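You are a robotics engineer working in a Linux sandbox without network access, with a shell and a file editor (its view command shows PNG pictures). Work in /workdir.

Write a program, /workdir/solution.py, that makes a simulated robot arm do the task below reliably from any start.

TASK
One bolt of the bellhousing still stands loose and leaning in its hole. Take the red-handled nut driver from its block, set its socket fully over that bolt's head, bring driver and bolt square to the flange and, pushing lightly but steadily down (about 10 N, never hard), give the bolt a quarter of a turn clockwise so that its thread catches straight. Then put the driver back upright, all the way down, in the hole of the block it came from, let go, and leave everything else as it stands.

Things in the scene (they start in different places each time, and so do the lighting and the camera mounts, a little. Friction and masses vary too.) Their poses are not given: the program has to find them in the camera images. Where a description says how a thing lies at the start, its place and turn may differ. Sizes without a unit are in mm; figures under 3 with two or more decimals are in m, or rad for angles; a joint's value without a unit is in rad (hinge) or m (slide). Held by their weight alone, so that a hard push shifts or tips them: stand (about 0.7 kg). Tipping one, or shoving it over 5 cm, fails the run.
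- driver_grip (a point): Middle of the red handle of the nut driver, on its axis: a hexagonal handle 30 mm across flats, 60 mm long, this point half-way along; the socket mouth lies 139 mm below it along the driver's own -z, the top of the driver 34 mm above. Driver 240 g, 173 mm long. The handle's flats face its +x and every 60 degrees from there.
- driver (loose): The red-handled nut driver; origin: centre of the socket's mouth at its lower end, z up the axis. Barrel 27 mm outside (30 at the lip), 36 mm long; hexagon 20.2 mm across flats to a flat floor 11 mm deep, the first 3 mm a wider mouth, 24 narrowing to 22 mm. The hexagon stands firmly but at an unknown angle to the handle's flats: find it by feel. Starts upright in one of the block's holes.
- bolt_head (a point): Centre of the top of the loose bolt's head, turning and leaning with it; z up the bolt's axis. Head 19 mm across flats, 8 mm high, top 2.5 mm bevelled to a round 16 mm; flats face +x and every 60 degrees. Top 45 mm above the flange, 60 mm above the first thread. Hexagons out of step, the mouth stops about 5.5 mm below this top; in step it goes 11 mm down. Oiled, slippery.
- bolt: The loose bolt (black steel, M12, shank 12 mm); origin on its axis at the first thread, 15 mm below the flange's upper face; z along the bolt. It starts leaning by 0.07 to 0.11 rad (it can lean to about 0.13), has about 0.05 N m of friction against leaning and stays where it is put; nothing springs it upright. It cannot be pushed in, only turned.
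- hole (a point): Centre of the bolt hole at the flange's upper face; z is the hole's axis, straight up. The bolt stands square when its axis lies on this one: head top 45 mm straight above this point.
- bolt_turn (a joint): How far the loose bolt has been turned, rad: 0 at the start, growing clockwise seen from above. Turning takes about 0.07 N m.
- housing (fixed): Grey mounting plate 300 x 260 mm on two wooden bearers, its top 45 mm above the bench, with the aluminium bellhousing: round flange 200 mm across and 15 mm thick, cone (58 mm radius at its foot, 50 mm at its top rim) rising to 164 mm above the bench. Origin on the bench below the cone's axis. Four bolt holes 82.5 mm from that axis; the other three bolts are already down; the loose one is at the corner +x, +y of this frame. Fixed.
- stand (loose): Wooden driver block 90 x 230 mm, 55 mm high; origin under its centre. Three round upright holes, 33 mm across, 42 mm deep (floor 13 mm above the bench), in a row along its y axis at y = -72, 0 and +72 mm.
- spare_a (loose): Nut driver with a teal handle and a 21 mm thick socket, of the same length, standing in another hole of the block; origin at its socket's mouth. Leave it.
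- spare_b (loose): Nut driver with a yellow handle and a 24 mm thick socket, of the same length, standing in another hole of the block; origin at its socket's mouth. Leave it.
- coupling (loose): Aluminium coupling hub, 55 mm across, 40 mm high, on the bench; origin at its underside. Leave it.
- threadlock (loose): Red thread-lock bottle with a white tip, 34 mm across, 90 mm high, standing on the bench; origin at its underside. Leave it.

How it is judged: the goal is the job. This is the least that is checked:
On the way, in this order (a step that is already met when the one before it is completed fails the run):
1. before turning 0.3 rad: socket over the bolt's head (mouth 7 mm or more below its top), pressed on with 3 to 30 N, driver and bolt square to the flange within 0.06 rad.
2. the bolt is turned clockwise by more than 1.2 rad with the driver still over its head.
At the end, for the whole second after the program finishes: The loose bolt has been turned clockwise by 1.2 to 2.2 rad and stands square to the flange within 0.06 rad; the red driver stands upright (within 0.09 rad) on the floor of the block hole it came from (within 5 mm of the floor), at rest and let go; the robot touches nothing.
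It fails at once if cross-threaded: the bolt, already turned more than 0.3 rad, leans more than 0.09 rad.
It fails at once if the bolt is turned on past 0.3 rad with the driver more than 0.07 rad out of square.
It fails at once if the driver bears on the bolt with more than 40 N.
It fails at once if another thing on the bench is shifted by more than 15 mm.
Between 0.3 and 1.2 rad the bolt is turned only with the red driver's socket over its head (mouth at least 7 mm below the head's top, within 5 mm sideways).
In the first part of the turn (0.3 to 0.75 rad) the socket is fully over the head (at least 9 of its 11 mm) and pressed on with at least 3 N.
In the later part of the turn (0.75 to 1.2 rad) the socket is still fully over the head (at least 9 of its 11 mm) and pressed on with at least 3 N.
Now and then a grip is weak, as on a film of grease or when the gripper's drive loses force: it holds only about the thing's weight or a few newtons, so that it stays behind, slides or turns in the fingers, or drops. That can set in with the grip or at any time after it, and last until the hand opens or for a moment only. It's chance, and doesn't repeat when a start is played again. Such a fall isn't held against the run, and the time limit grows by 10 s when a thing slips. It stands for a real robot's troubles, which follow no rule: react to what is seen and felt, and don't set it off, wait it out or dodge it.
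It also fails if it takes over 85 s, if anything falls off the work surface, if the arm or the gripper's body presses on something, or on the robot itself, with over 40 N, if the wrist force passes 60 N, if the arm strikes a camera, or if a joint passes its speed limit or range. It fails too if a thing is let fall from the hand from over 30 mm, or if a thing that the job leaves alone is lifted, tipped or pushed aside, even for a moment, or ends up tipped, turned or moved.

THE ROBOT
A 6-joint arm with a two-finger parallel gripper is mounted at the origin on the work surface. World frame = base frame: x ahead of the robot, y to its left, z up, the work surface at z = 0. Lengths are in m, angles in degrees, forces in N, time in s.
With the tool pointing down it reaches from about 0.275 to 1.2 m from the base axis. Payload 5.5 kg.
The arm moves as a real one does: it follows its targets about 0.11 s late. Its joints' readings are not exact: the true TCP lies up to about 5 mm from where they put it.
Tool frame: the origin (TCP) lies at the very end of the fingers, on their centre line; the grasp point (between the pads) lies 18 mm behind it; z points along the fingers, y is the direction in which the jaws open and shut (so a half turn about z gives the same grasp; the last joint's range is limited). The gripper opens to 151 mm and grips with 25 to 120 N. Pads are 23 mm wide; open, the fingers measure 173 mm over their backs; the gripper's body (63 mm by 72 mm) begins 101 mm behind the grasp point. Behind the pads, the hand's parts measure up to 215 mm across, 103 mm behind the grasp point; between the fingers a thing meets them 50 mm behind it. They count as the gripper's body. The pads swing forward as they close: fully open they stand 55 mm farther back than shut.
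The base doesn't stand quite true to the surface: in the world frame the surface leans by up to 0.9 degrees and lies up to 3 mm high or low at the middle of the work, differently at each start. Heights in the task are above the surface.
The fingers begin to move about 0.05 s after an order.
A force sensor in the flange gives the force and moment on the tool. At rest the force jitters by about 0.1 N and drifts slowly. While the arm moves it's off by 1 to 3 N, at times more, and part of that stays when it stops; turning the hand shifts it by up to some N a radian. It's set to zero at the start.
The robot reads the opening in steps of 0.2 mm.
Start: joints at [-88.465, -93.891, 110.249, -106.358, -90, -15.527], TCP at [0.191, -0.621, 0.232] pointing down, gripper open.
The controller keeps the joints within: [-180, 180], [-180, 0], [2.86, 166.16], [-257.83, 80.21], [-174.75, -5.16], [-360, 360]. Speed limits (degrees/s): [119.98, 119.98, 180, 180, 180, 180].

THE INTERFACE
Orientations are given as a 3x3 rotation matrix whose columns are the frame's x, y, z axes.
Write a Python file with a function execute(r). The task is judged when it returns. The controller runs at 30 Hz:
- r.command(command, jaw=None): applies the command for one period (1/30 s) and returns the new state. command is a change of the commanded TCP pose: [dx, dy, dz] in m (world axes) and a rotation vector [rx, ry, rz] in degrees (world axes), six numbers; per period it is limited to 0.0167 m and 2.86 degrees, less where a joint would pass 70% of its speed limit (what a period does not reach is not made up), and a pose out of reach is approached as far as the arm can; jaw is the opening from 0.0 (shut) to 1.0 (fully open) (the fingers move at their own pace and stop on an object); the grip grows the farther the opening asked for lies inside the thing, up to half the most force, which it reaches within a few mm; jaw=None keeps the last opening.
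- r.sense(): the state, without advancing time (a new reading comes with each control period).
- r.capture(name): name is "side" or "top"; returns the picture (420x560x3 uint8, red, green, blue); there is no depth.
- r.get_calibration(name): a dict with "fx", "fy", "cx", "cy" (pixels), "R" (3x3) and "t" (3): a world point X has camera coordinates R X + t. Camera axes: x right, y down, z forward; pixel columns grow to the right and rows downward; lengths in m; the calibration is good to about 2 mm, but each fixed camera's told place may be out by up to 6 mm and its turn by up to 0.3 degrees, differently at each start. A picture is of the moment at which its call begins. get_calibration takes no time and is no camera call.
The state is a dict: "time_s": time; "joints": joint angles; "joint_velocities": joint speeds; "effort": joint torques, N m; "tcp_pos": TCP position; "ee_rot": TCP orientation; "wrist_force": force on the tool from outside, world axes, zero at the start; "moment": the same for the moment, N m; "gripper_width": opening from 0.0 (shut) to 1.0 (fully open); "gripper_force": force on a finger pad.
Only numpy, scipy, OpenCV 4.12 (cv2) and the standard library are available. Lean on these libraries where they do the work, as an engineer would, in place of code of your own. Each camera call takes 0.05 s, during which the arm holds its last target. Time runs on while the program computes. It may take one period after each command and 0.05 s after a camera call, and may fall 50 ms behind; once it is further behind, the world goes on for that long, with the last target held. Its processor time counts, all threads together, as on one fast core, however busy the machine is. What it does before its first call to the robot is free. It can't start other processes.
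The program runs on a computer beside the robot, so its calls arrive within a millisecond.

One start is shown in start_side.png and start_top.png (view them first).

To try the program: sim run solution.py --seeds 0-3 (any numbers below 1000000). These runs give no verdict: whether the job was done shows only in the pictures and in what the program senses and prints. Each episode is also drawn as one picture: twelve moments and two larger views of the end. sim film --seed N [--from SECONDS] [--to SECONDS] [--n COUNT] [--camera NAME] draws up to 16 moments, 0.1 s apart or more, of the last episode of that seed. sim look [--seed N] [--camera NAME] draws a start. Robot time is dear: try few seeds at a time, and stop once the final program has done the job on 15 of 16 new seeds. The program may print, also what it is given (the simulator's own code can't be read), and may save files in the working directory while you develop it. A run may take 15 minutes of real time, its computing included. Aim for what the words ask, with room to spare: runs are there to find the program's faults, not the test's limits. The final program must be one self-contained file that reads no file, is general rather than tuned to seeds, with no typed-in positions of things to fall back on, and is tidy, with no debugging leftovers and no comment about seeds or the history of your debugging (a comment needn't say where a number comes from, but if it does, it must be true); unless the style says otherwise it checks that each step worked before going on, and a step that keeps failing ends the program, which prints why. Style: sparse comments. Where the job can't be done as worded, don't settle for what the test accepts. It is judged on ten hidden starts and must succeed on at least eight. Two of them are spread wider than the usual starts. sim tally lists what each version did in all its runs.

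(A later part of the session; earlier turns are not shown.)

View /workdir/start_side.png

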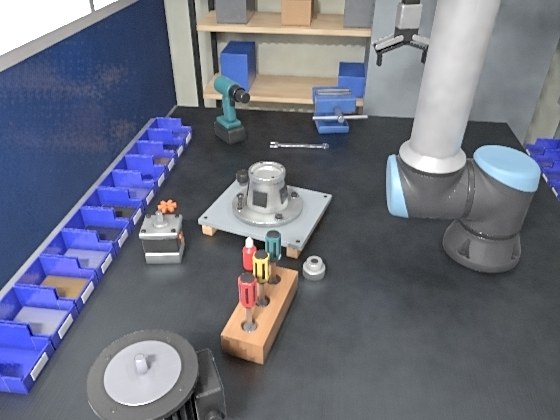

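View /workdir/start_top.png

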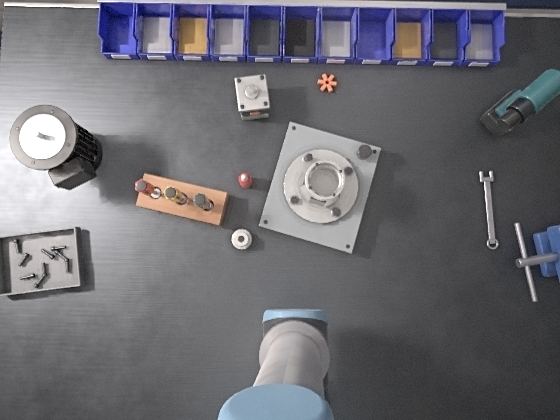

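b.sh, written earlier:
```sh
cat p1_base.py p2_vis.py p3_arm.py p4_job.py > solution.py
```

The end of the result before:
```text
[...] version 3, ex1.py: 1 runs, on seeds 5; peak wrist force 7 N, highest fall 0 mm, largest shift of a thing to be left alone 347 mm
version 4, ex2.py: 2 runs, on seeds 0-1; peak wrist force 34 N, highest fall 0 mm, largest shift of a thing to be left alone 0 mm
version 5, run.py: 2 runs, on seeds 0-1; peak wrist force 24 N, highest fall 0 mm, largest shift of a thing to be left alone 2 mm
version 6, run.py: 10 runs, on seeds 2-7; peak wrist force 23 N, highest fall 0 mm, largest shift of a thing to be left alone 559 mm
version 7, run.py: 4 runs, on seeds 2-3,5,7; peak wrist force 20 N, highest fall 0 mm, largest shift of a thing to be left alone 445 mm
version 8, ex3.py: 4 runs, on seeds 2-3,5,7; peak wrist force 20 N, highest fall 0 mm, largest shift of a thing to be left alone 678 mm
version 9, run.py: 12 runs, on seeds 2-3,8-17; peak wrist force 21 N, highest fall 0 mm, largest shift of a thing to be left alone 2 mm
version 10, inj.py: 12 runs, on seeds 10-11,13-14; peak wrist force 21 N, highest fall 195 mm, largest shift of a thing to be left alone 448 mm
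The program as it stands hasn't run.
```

```bash
cd /workdir && ls && wc -l p*_*.py && cat p1_base.py p2_vis.py
```

```bash
cd /workdir && cat p3_arm.py
```

```bash
cd /workdir && cat p4_job.py
```

```bash
cd /workdir && cat b.sh run.py inj.py ld.py dev.py t14.py scn.json; sim tally
```

```text
b.sh
cap.py
core.py
data
dev.py
ex1.pkl
ex1.py
ex2.py
ex3.py
inj.py
ld.py
logs
mont.py
p1_base.py
p2_vis.py
p3_arm.py
p4_job.py
pics
pl.py
rec.py
run.py
scn.json
solution.py
start_side.png
start_top.png
sw
t1.py
t10.py
t11.py
t12.py
t13.py
t14.py
t15.py
t16.py
t17.py
t18.py
t19.py
t2.py
t20.py
t3.py
t4.py
t5.py
t6.py
t7.py
t8.py
t9.py
vis.py
zoom.py
   97 p1_base.py
  512 p2_vis.py
   97 p3_arm.py
  577 p4_job.py
 1283 total
"""Start the loose bellhousing bolt a quarter turn with the red nut driver, then put the driver back."""
import cv2
import numpy as np
from scipy.optimize import least_squares
from scipy.spatial.transform import Rotation

UP = np.array([0.0, 0.0, 1.0])
DT = 1 / 30

# Housing frame
PLATE = np.array([[0.15, -0.13, 0.045], [0.15, 0.13, 0.045], [-0.15, 0.13, 0.045], [-0.15, -0.13, 0.045]])
RIM = np.array([0.0, 0.0, 0.164])
RIM_RADIUS = 0.050
HOLE = np.array([0.0825 / np.sqrt(2), 0.0825 / np.sqrt(2), 0.060])
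HEAD = HOLE + 0.045 * UP

# Block frame
BLOCK = np.array([[x, y, z] for x in (-0.045, 0.045) for y in (-0.115, 0.115) for z in (0.0, 0.055)])
BLOCK_HOLES = (-0.072, 0.0, 0.072)
BLOCK_FLOOR = 0.013
BLOCK_HOLE_DEPTH = 0.042

# Driver frame: origin in the middle of the handle, z up the axis, x through a flat
MOUTH = np.array([0.0, 0.0, -0.139])
CAP = np.array([0.0, 0.0, 0.034])
DRIVER_LENGTH = 0.173
DRIVER_WEIGHT = 2.35
SOCKET_DEPTH = 0.011
SOCKET_PLAY = np.radians(17)

# Hand frame: origin at the TCP, z from the fingertips to the wrist, x along the jaws' travel
TOOL_TO_HAND = np.array([[0.0, -1, 0], [-1, 0, 0], [0, 0, -1]])
JAW_SPAN = 0.151
SENSOR_TO_TCP = 0.35
TIP_HALF_SIZE = (0.0097, 0.0113)
HANDLE_READING = 0.0284
GRIP = np.array([0.0, 0.0, 0.021, 0.0, 0.0, 0.0])

SEEN_TOO_HIGH = 0.001  # by this much the side camera puts the handle above where touch does
PRESS = 10.0
CARRY_HEIGHT = 0.23
TRIES = 4


class Failure(Exception):
    """A step failed for good."""


class Slipped(Exception):
    """The driver has moved in the fingers."""


class Dropped(Exception):
    """The driver has left the fingers."""


def rot(vector):
    return cv2.Rodrigues(np.asarray(vector, float))[0]


def rot_z(angle):
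    return rot(angle * UP)


def rotvec(matrix):
    return Rotation.from_matrix(matrix).as_rotvec()


def unit(v):
    return v / np.linalg.norm(v, axis=-1, keepdims=True)


def heading(v):
    return np.arctan2(v[1], v[0])


def wrap(angle, period):
    return (angle + period / 2) % period - period / 2


def frame(pose):
    """A pose is x, y, z, yaw and the lean about world x and y."""
    return rot([pose[4], pose[5], 0]) @ rot_z(pose[3])


def place(pose, pts):
    return np.asarray(pts) @ frame(pose).T + pose[:3]


def spiral(pitch, stride, reach):
    """Level offsets along an outward spiral."""
    angle = 0.0
    while (radius := pitch * angle / (2 * np.pi)) < reach:
        yield radius * rot_z(angle)[:, 0]
        angle += stride / max(radius, 0.001)


# ---------------------------------------------------------------- image measurement

class Camera:
    def __init__(self, R, t, focal, centre):
        self.R, self.t, self.focal, self.centre = R, t, focal, centre
        self.pos = -R.T @ t

    @classmethod
    def told(cls, cal):
        return cls(np.array(cal["R"]), np.array(cal["t"]), np.array([cal["fx"], cal["fy"]]),
                   np.array([cal["cx"], cal["cy"]]))

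    def moved(self, change):
        R = self.R @ rot(change[3:])
        return Camera(R, -R @ (self.pos + change[:3]), self.focal, self.centre)

    def project(self, pts):
        q = np.asarray(pts) @ self.R.T + self.t
        return q[..., :2] / q[..., 2:] * self.focal + self.centre

    def on_plane(self, uv, z):
        xy = (np.asarray(uv, float) - self.centre) / self.focal
        ray = np.concatenate([xy, np.ones_like(xy[..., :1])], -1) @ self.R
        return self.pos + ray * (z - self.pos[2]) / ray[..., 2:]


def sample(img, uv):
    uv = np.asarray(uv, np.float32)
    out = cv2.remap(img, uv.reshape(-1, uv.shape[-2], 2), None, cv2.INTER_LINEAR, borderMode=cv2.BORDER_REPLICATE)
    return out.reshape(uv.shape[:-1] + img.shape[2:])


def paleness(img):
    return np.log(img.min(2) + 10)


def woodness(img):
    r, g, b = np.moveaxis(img, 2, 0)
    return np.clip(np.minimum(r - b, 3 * np.minimum(r - g, g - b)) / (r + 20), 0, 0.4)


def redness(img):
    r, g, b = np.moveaxis(img, 2, 0)
    return np.clip((r - g - 1.5 * abs(g - b)) / (r + 20), 0, 0.5)


def warmth(img):
    return img[..., 0] - 0.5 * (img[..., 1] + img[..., 2])


# An outline is (points, tangents, signs), anticlockwise as seen; sign +1: brighter inside, -1: darker, 0: either.

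def circle(centre, radius, n, sign=0):
    a = np.arange(n) * 2 * np.pi / n
    out = np.stack([np.cos(a), np.sin(a), 0 * a], 1)
    return centre + radius * out, np.cross(UP, out), np.full(n, sign)


def ring(radius, z, n=24, turn=0.0):
    return circle(np.zeros(3), radius, n)[0] @ rot_z(turn).T + z * UP


def segment(a, b, spacing, sign=0):
    n = max(1, round(np.linalg.norm(b - a) / spacing))
    return a + (np.arange(n)[:, None] + 0.5) / n * (b - a), np.tile(unit(b - a), (n, 1)), np.full(n, sign)


def join(outlines):
    return tuple(np.concatenate(p) for p in zip(*outlines))


def select(outline, keep):
    return tuple(p[keep] for p in outline)


def silhouette(uv, corners, spacing, sign=0):
    """Outline of the convex body whose corners are seen at uv."""
    ring = corners[cv2.convexHull(uv.astype(np.float32), clockwise=True, returnPoints=False)[:, 0]]
    return join([segment(a, b, spacing, sign) for a, b in zip(ring, np.roll(ring, -1, 0))])


def posed(outline, pose):
    return place(pose, outline[0]), outline[1] @ frame(pose).T, outline[2]


def image_normals(cam, outline):
    uv = cam.project(outline[0])
    along = unit(cam.project(outline[0] + 1e-3 * outline[1]) - uv)
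    return uv, along, np.stack([-along[:, 1], along[:, 0]], 1)


def step_size(diff, sign, colour):
    return np.linalg.norm(diff, axis=-1) if colour else np.where(sign == 0, abs(diff), sign * diff)


def best_offset(cam, img, outline, strong, offsets):
    """The offset in space that puts most of the outline on edges."""
    uv, _, normal = image_normals(cam, outline)
    middle = outline[0].mean(0)
    uv = uv + (cam.project(middle + offsets) - cam.project(middle))[:, None]
    diff = sample(img, uv - 0.8 * normal) - sample(img, uv + 0.8 * normal)
    return offsets[np.tanh(step_size(diff, outline[2], img.ndim == 3) / strong).mean(1).argmax()]


def offsets_across(cam, reach, step):
    a, b = np.mgrid[-reach:reach + 1e-9:step, -reach:reach + 1e-9:step].reshape(2, -1, 1)
    return a * cam.R[0] + b * cam.R[1]


def find_edges(cam, img, outline, reach):
    uv, along, normal = image_normals(cam, outline)
    s = np.arange(-reach - 0.75, reach + 0.76, 0.25)
    line = uv[:, None] + s[:, None] * normal[:, None]
    profile = sum(sample(img, line + k * along[:, None]) for k in (-0.6, 0, 0.6)) / 3
    slope, s = step_size(profile[:, :-4] - profile[:, 4:], outline[2][:, None], img.ndim == 3), s[2:-2]
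    i = (slope * np.exp(-0.5 * (s / reach) ** 2)).argmax(1)
    peak = slope[np.arange(len(i)), i]
    w = np.clip(slope - 0.5 * peak[:, None], 0, None) * (abs(s - s[i][:, None]) <= 1) + 1e-9
    return uv + ((w * s).sum(1) / w.sum(1))[:, None] * normal, normal, peak


def fit_outlines(views, prior, sigma, start=None, reaches=(2.5, 2, 1.5)):
    """Fit parameters to edges. A view is (camera, image, parameters -> outline, size of a strong edge).

    Returns the parameters and the share of outline points that lie on an edge."""
    prior, sigma = np.asarray(prior, float), np.asarray(sigma, float)
    z = np.zeros(len(prior)) if start is None else (start - prior) / sigma
    for reach in reaches:
        edges = [find_edges(cam, img, model(prior + z * sigma), reach) for cam, img, model, _ in views]
        weight = np.concatenate([np.clip(e[2] / v[3], 0, 1) for e, v in zip(edges, views)])

        def errors(z):
            return np.concatenate([((cam.project(model(prior + z * sigma)[0]) - uv) * normal).sum(1)
                                   for (cam, _, model, _), (uv, normal, _) in zip(views, edges)])

        e = errors(z)
        J = np.stack([(errors(z + 0.01 * d) - e) / 0.01 for d in np.eye(len(z))], 1)
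        step = np.zeros(len(z))
        for _ in range(10):
            w = 4 * weight / (1 + ((e + J @ step) / (0.25 * reach)) ** 2)
            step = -np.linalg.solve(J.T @ (w[:, None] * J) + np.eye(len(z)), J.T @ (w * e) + z)
        z = z + step
    return prior + z * sigma, np.mean((abs(errors(z)) < 0.7) & (weight > 0.3))


def find_rectangle(cam, score, z, size, step=0.005):
    """Pose of the level rectangle that stands out most in the score image."""
    xs, ys = np.arange(0.15, 1.0, step), np.arange(-0.7, 0.75, step)
    grid = np.stack(np.meshgrid(xs, ys, [z], indexing="ij"), -1)[:, :, 0]
    flat = sample(cv2.GaussianBlur(score, (0, 0), 0.8), cam.project(grid))
    n = int(np.hypot(*size) / 2 / step) + 4
    u, v = np.mgrid[-n:n + 1, -n:n + 1] * step
    found = []
    for yaw in np.radians(np.arange(-90, 90, 3)):
        c, s = np.cos(yaw), np.sin(yaw)
        d = np.maximum(abs(c * u + s * v) - size[0] / 2, abs(c * v - s * u) - size[1] / 2)
        inner, outer = (d < 0) & (d > -0.014), (d > 0) & (d < 0.014)
        fit = cv2.filter2D(flat, -1, (inner / inner.sum() - outer / outer.sum()).astype(np.float32))
        _, best, _, (j, i) = cv2.minMaxLoc(fit)
        found.append((best, xs[i], ys[j], 0.0, yaw, 0.0, 0.0))
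    return np.array(max(found)[1:])


def fit_pose(cam, img, outline, strong, pose, sigma):
    start = pose.copy()
    start[:3] += best_offset(cam, img, posed(outline, pose), strong, offsets_across(cam, 0.024, 0.0015))
    return fit_outlines([(cam, img, lambda p: posed(outline, p), strong)], pose, sigma, start, (3, 2, 2, 1.5))


def housing_outline(cam, pose):
    eye = (cam.pos - pose[:3]) @ frame(pose)
    parts = [circle(RIM, RIM_RADIUS, 30), circle(HOLE[2] * UP, 0.1, 50)]
    for a, b in zip(PLATE, np.roll(PLATE, -1, 0)):
        parts.append(circle(a - 0.015 * np.sign(a) * [1, 1, 0], 0.005, 12, -1))
        if np.cross(b - a, UP) @ (eye - a) < 0:
            parts.append(segment(a, b, 0.009, 1))
        elif a[1] == b[1]:
            # Of a near side the lower edge shows, but only between the bearers.
            inset = 0.06 * unit(b - a)
            parts.append(segment(a + inset - 0.015 * UP, b - inset - 0.015 * UP, 0.009, 1))
    outline = join(parts)
    cone = np.vstack([circle(RIM, RIM_RADIUS, 16)[0], circle(HOLE[2] * UP, 0.06, 16)[0]])
    cone = cv2.convexHull(cam.project(place(pose, cone)).astype(np.float32))
    clear = [cv2.pointPolygonTest(cone, tuple(p), True) < -1 for p in cam.project(place(pose, outline[0]))]
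    return select(outline, np.array(clear) | (outline[0][:, 2] == RIM[2]))


def find_lean(cams, images, poses):
    """Offset of the dark bolt head from its upright place, in the housing frame. Glare may shrink the head."""
    middle = HEAD - 0.001 * UP
    edge = circle(np.zeros(3), 1.0, 36, -1)
    views = []
    for name, cam in cams.items():
        eye = unit((cam.pos - place(poses[name], middle)) @ frame(poses[name]) * [1, 1, 0])
        if name == "top":
            out, tangents, sign = select(edge, edge[0] @ eye < 0.8)
            level = 0 * out
        else:
            sides = np.repeat([1, -1], 6)[:, None]
            out, tangents, sign = sides * np.cross(UP, eye), sides * UP, np.full(12, -1)
            level = np.tile(np.linspace(-0.005, -0.001, 6), 2)[:, None] * UP

        def model(x, pose=poses[name], out=out, level=level, tangents=tangents, sign=sign, k=2 + len(views)):
            return posed((middle + [x[0], x[1], 0] + x[k] * out + level, tangents, sign), pose)

        views.append((cam, paleness(images[name]), model, 0.3))
    radii = [0.0095, 0.0095]
    leans = np.vstack([ring(radius, 0, 32) for radius in np.arange(8) * 0.001])
    start = best_offset(*views[0][:2], views[0][2]([0, 0, *radii]), 0.4, leans) @ frame(poses["top"])
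    x, share = fit_outlines(views, [*start[:2], *radii], [0.003, 0.003, 0.0015, 0.0015], reaches=(2, 1.5, 1.5))
    return np.r_[x[:2], 0], share


def flats_heading(cam, img, cap):
    """Heading of a flat of the upright handle, from the dark stripe along each flat."""
    eye = unit((cam.pos - cap) * [1, 1, 0])
    s = np.arange(-0.0125, 0.0126, 0.0005)
    arc = cap + s[:, None] * np.cross(UP, eye) + np.sqrt(0.016 ** 2 - s ** 2)[:, None] * eye
    uv = cam.project(arc - np.arange(0.017, 0.052, 0.002)[:, None, None] * UP)
    # Only red pixels count: another handle may stand in front.
    weight = sample(cv2.erode(np.float32(redness(img) > 0.06), np.ones((3, 1))), uv) ** 4
    weight[:3] += 0.01
    profile = np.average(sample(np.log(img[..., 0] + 10), uv), 0, weight)
    found = []
    for angle in np.radians(np.arange(-30, 30)):
        for shift in np.arange(-2, 3) * 0.0005:
            stripes = sum(np.cos(a) * np.exp(-0.5 * ((s - shift - 0.0152 * np.sin(a)) / 0.002) ** 2)
                          for a in angle + np.radians([-60, 0, 60]))
            found.append((-np.corrcoef(stripes, profile)[0, 1] - 0.05 * (shift / 0.001) ** 2, angle))
    return heading(eye) + max(found)[1]


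def find_cap(cam, img, guess, reach):
    """Centre of the dark cap on the upright red handle, and the share of its outline that is seen."""
    eye = unit(cam.pos - guess)
    cap = circle(np.zeros(3), 0.0125, 32, -1)
    pts, tangents, sign = select(cap, (unit(cap[0]) + UP) @ eye > 0.4)

    def model(p):
        return pts + p, tangents, sign

    img = warmth(img)
    start = guess + best_offset(cam, img, model(guess), 25, offsets_across(cam, reach, 0.001))
    return fit_outlines([(cam, img, model, 15)], start, [0.002] * 3, reaches=(2, 1.5))


def hull_seen(cam, origin, R, corners, sign=0):
    return silhouette(cam.project(origin + corners @ R.T), corners, 0.003, sign)


def handle_corners():
    return np.vstack([ring(0.017, z, 6, np.pi / 6) for z in (-0.030, 0.030)] + [ring(0.011, -0.0365, 12)])


def steel_outline(cam, origin, R):
    shaft = hull_seen(cam, origin, R, np.vstack([ring(0.0058, -0.094), ring(0.0058, -0.042)]))
    barrel = hull_seen(cam, origin, R, np.vstack([ring(0.0145, MOUTH[2]), ring(0.0135, MOUTH[2] + 0.036)]))
    return join([select(shaft, abs(shaft[1][:, 2]) > 0.9), select(barrel, barrel[0][:, 2] < MOUTH[2] + 0.0359)])


def gripped_handle_outline(cam, origin, R):
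    """The handle's lower end, and its cap and stripes when they show between the fingers."""
    body = hull_seen(cam, origin, R, handle_corners(), 1)
    parts = [select(body, body[0][:, 2] < -0.036)]
    eye = unit((cam.pos - origin) @ R * [1, 1, 0])
    if abs(eye[0]) < 0.25:
        cap = circle(CAP, 0.0125, 24, -1)
        parts.append(select(cap, cap[0] @ eye > 0.005))
        for normal in ring(1, 0, 6):
            if normal @ eye > 0.6:
                across, along = 0.0022 * np.cross(UP, normal), 0.021 * UP
                stripe = 0.0152 * normal + np.array([across - along, across + along, along - across, -across - along])
                parts += [segment(stripe[i - 1], stripe[i], 0.003, -1) for i in range(4)]
    return join(parts)


def change_since(img, before):
    gain = np.median((img[::4, ::4] + 5) / (before[::4, ::4] + 5), axis=(0, 1))
    return img - before * gain.astype(np.float32)


def red_along(cam, red, origin, axis):
    """Redness across the handle's width at each millimetre along its axis."""
    s = np.arange(-0.11, 0.08, 0.001)
    across = np.arange(-0.018, 0.0181, 0.003)[:, None] * unit(np.cross(axis, cam.pos - origin))
    return s, np.clip(sample(red, cam.project(origin + s[:, None, None] * axis + across)), 0, 0.2)


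def find_slide(cam, red, origin, axis):
    """How far along its axis the red handle lies from `origin`, or None."""
    s, rows = red_along(cam, red, origin, axis)
    score = np.convolve(np.sort(rows, 1)[:, -3:].mean(1), np.r_[-np.ones(14), np.ones(69), -np.ones(14)], "valid") / 69
    return s[49 + score.argmax()] + 0.014 * axis @ unit(cam.pos - origin) if score.max() > 0.03 else None


def find_red_top(cam, red, origin, axis):
    """Where along its axis the handle's red ends at the top. Works with the lower part hidden."""
    s, rows = red_along(cam, red, origin, axis)
    score = np.correlate(rows[:, 3:-3].mean(1), np.r_[np.ones(18), -np.ones(18)], "valid") / 18
    return s[18 + score.argmax()]


def fit_grip(scene, shots, grip, sigma, skew, skew_sigma):
    """The driver's pose in the hand from (picture, TCP, hand orientation) shots, or None if it is not there.

    `skew` is what is left of the camera's error, a sideways shift and a roll; shots at two yaws reveal it.
    The driver may have slid along its axis by a different amount in each shot; the last one counts."""
    cam, views, slides = scene.cams["side"], [], []

    def model(outline, k, tcp, hand):
        def in_world(x):
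            pts, tangents, sign = posed((outline[0] + x[8 + k] * UP, *outline[1:]), x[:6])
            R = rot(x[7] * unit(cam.R[2] * [1, 1, 0])) @ hand
            return tcp + x[6] * cam.R[0] + pts @ R.T, tangents @ R.T, sign
        return in_world

    for k, (img, tcp, hand) in enumerate(shots):
        R = hand @ frame(grip)
        slides.append(find_slide(cam, scene.new_red("side", img), tcp + hand @ grip[:3], R[:, 2]))
        if slides[k] is None:
            return None
        origin = tcp + hand @ grip[:3] + slides[k] * R[:, 2]
        views.append((cam, change_since(img, scene.images["side"]), model(steel_outline(cam, origin, R), k, tcp, hand), 25))
        views.append((cam, warmth(img), model(gripped_handle_outline(cam, origin, R), k, tcp, hand), 20))

    prior, sigmas = np.r_[grip, skew, slides], np.r_[sigma, skew_sigma, [0.003] * len(shots)]
    x, share = fit_outlines(views, prior, sigmas, reaches=(3, 2, 1.5))
    if share < 0.6:
        # A slip may have swung the driver about the jaws' axis.
        sigmas[1:3], sigmas[4] = 0.005, 0.08
        for swing in (-0.12, -0.08, -0.04, 0.04, 0.08, 0.12):
            start = prior.copy()
            start[4] += swing
            other, other_share = fit_outlines(views, prior, sigmas, start, (3, 2, 1.5))
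            if other_share > share + 0.08:
                x, share = other, other_share
    return np.r_[place(x, (x[-1] - SEEN_TOO_HIGH) * UP), x[3:6]], x[6:8], share


def frame_along(axis):
    turn = np.cross(UP, axis)
    return rot(turn / (np.linalg.norm(turn) + 1e-12) * np.arccos(np.clip(axis[2], -1, 1)))


def red_spots(red, count):
    _, _, stats, centres = cv2.connectedComponentsWithStats(cv2.dilate(np.uint8(red > 0.09), np.ones((3, 3))))
    return [centres[i] for i in 1 + np.argsort(-stats[1:, cv2.CC_STAT_AREA])[:count] if stats[i, cv2.CC_STAT_AREA] > 60]


def find_fallen_driver(scene, images):
    """Middle of the handle and direction of the axis, however the driver lies; None if it is not seen."""
    cams = scene.cams
    red = {name: scene.new_red(name, img) for name, img in images.items()}
    change = {name: change_since(img, scene.images[name]) for name, img in images.items()}
    changed = {name: np.clip(np.linalg.norm(change[name], axis=2) / 35, 0, 1) for name in images}
    turn, rise = np.radians(np.mgrid[0:360:4, -40:91:5]).reshape(2, -1)
    axes = np.stack([np.cos(rise) * np.cos(turn), np.cos(rise) * np.sin(turn), np.sin(rise)], 1)
    found = []
    for spot in red_spots(red["top"], 2):
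        heights = np.arange(0.012, 0.26, 0.002)[:, None]
        ray = cams["top"].on_plane(np.tile(spot, (len(heights), 1)), heights)
        side = sample(np.clip(red["side"], 0, 0.2), cams["side"].project(ray[:, None] + ring(0.006, 0, 6))).mean(1)
        middle = np.average(ray, 0, side ** 4) if side.max() > 0.08 else ray[2]
        usable = axes[scene.height(middle + MOUTH[2] * axes) > 0.002]
        score = 0
        for name, cam in cams.items():
            def along(img, s, aside=0.0):
                across = aside * unit(np.cross(usable, cam.pos - middle))
                return sample(img, cam.project(middle + s[:, None] * usable[:, None] + across[:, None])).mean(1)

            steel = np.linspace(-0.135, -0.04, 20)
            beside = along(changed[name], steel[8:], 0.015) + along(changed[name], steel[8:], -0.015)
            score += along(changed[name], steel) - 0.3 * beside + 3 * along(np.clip(red[name], 0, 0.2), np.linspace(-0.03, 0.028, 9))
        for _ in range(5):
            axis = usable[score.argmax()]
            score[usable @ axis > 0.99] = -9
            found.append(refine_fallen_driver(cams, images, change, middle, axis))
    share, middle, axis = max(found, key=lambda f: f[0], default=(0, None, None))
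    return (middle, axis) if share > 0.3 else None


def refine_fallen_driver(cams, images, change, middle, axis):
    R = frame_along(axis)

    def model(outline, shift):
        def in_world(x):
            turned = R @ rot([x[3], x[4], 0])
            return x[:3] + shift * x[5:8] + outline[0] @ turned.T, outline[1] @ turned.T, outline[2]
        return in_world

    body = np.vstack([ring(0.0163, -0.03), ring(0.0163, 0.03), ring(0.011, -0.0365)])
    views = []
    for (name, cam), shift in zip(cams.items(), (1, -1)):
        views.append((cam, change[name], model(steel_outline(cam, middle, R), shift), 25))
        views.append((cam, warmth(images[name]), model(hull_seen(cam, middle, R, body, 1), shift), 20))
    x, share = fit_outlines(views, np.r_[middle, np.zeros(5)], [0.006] * 3 + [0.08] * 2 + [0.0007] * 3, reaches=(4, 3, 2, 1.5))
    return share, x[:3], (R @ rot([x[3], x[4], 0]))[:, 2]


class Scene:
    """Where things are, in the frame of the arm's own readings."""

    def __init__(self, cams, images):
        self.told, self.images = cams, images
        self.sightings, self.housing_as_seen, self.felt = {name: {} for name in cams}, {}, {}
        self.find_housing()
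        self.find_block()
        self.adjust()
        self.other_red = {name: self.red_clutter(name) for name in cams}

    def find_housing(self):
        pose = find_rectangle(self.told["top"], paleness(self.images["top"]), 0.045, (0.3, 0.26))
        for name, yaw_sigma in (("top", 0.03), ("side", 0.005)):
            cam, img = self.told[name], paleness(self.images[name])
            pose, share = fit_pose(cam, img, housing_outline(cam, pose), 0.15, pose,
                                   [0.008, 0.008, 0.006, yaw_sigma, 0.008, 0.008])
            if share < 0.45:
                raise Failure(f"the {name} camera does not show the housing")
            self.sightings[name]["housing"] = cam.project(place(pose, np.vstack([PLATE, RIM])))
            self.housing_as_seen[name] = pose
        self.housing = self.housing_as_seen["top"]
        self.lean, share = find_lean(self.told, self.images, self.housing_as_seen)
        if share < 0.35:
            raise Failure("the loose bolt's head is not to be seen")

    def find_block(self):
        pose = find_rectangle(self.told["top"], woodness(self.images["top"]), 0.045, (0.09, 0.23))
        pose[4:] = self.housing[4:]
        poses, red = {}, np.zeros(3)
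        for name, yaw_sigma in (("top", 0.03), ("side", 0.005)):
            cam, img = self.told[name], self.images[name]
            outline = silhouette(cam.project(place(pose, BLOCK)), BLOCK, 0.008, 1)
            pose, share = fit_pose(cam, img[..., 0] - img[..., 2], outline, 15, pose,
                                   [0.008, 0.008, 0.004, yaw_sigma, 0.003, 0.003])
            if name == "top" and share < 0.5:
                raise Failure("the driver block is not to be seen")
            poses[name] = pose
            handles = [place(pose, circle(np.array([0, y, 0.172]), 0.012, 16)[0]) for y in BLOCK_HOLES]
            red += sample(redness(img), cam.project(handles)).mean(1)
        if red.max() < 0.15:
            raise Failure("no red driver stands in the block")
        self.slot = np.array([0, BLOCK_HOLES[red.argmax()], BLOCK_FLOOR])
        for name, cam in self.told.items():
            cap = find_cap(cam, self.images[name], place(poses[name], self.slot + DRIVER_LENGTH * UP), 0.005)[0]
            self.sightings[name]["cap"] = cam.project(cap)
            if name == "side":
                self.flats = flats_heading(cam, self.images[name], cap)
        self.block = poses["top"]
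        self.cap = place(self.block, self.slot + DRIVER_LENGTH * UP)

    def height(self, pts):
        return (pts - self.housing[:3]) @ self.up

    def clearance(self, pts):
        """Least gap between the points and the bench or the known things on it."""
        def gap(p, level_distance, top):
            return np.maximum(level_distance, p[:, 2] - top).min()

        def to_box(p, half):
            return (abs(p[:, :2]) - half).max(1)

        def to_post(p, centre, radius):
            return np.linalg.norm(p[:, :2] - centre[:2], axis=1) - radius

        h = (pts - self.housing[:3]) @ frame(self.housing)
        b = (pts - self.cap) @ self.level @ rot_z(self.block[3]) + self.slot + DRIVER_LENGTH * UP
        gaps = [h[:, 2].min(), gap(h, to_box(h, [0.15, 0.13]), 0.045), gap(h, to_post(h, RIM, 0.1), HOLE[2]),
                gap(h, to_post(h, RIM, 0.058), RIM[2]), gap(h, to_post(h, HEAD, 0.018), HEAD[2]),
                gap(b, to_box(b, [0.045, 0.115]), 0.055)]
        gaps += [gap(b, to_post(b, np.array([0, y]), 0.018), 0.186) for y in BLOCK_HOLES if y != self.slot[1]]
        bottle = red_spots(self.other_red["top"] * redness(self.images["top"]), 1)
        gaps += [gap(pts, to_post(pts, self.cams["top"].on_plane(spot, 0.05), 0.022), 0.092) for spot in bottle]
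        return min(gaps)

    def red_clutter(self, name):
        """Pixels that are red at the start and are not the driver's handle."""
        mask = cv2.dilate(np.uint8(redness(self.images[name]) > 0.04), np.ones((3, 3)))
        handle = self.cams[name].project(self.cap + np.vstack([ring(0.02, 0.003), ring(0.02, -0.072)]))
        return cv2.fillConvexPoly(mask, cv2.convexHull(np.int32(handle.round())), 0) > 0

    def new_red(self, name, img):
        unchanged = np.linalg.norm(img - self.images[name], axis=2) < 45
        return redness(img) * ~(self.other_red[name] & unchanged)

    def adjust(self, **felt):
        """Reconcile both cameras with each other and with the places felt so far."""
        self.felt.update(felt)

        def cameras(x):
            return {name: cam.moved(x[9 + 6 * i:15 + 6 * i]) for i, (name, cam) in enumerate(self.told.items())}

        def errors(x):
            housing, cap = x[:6], x[6:9]
            height = (cap - housing[:3]) @ frame(housing)[:, 2] - BLOCK_FLOOR - DRIVER_LENGTH
            out = [x[9:] / np.tile([0.003] * 3 + [0.0025] * 3, 2), housing[4:] / 0.007,
                   [housing[2] / 0.004, height / 0.0015]]
            for name, cam in cameras(x).items():
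                seen = self.sightings[name]
                out.append((cam.project(place(housing, np.vstack([PLATE, RIM]))) - seen["housing"]).ravel() / 0.25)
                out.append((cam.project(cap) - seen["cap"]) / 0.7)
            if "rim" in self.felt:
                out.append((place(housing, RIM) - self.felt["rim"]) / 0.0001)
            if "cap" in self.felt:
                out.append((cap - self.felt["cap"]) / [0.004, 0.004, 0.0015])
            return np.concatenate(out)

        x = least_squares(errors, np.r_[self.housing, self.cap, np.zeros(12)], method="lm").x
        self.housing, self.cap, self.cams = x[:6], self.felt.get("cap", x[6:9]), cameras(x)
        self.level = rot([x[4], x[5], 0])
        self.up = self.level[:, 2]
```

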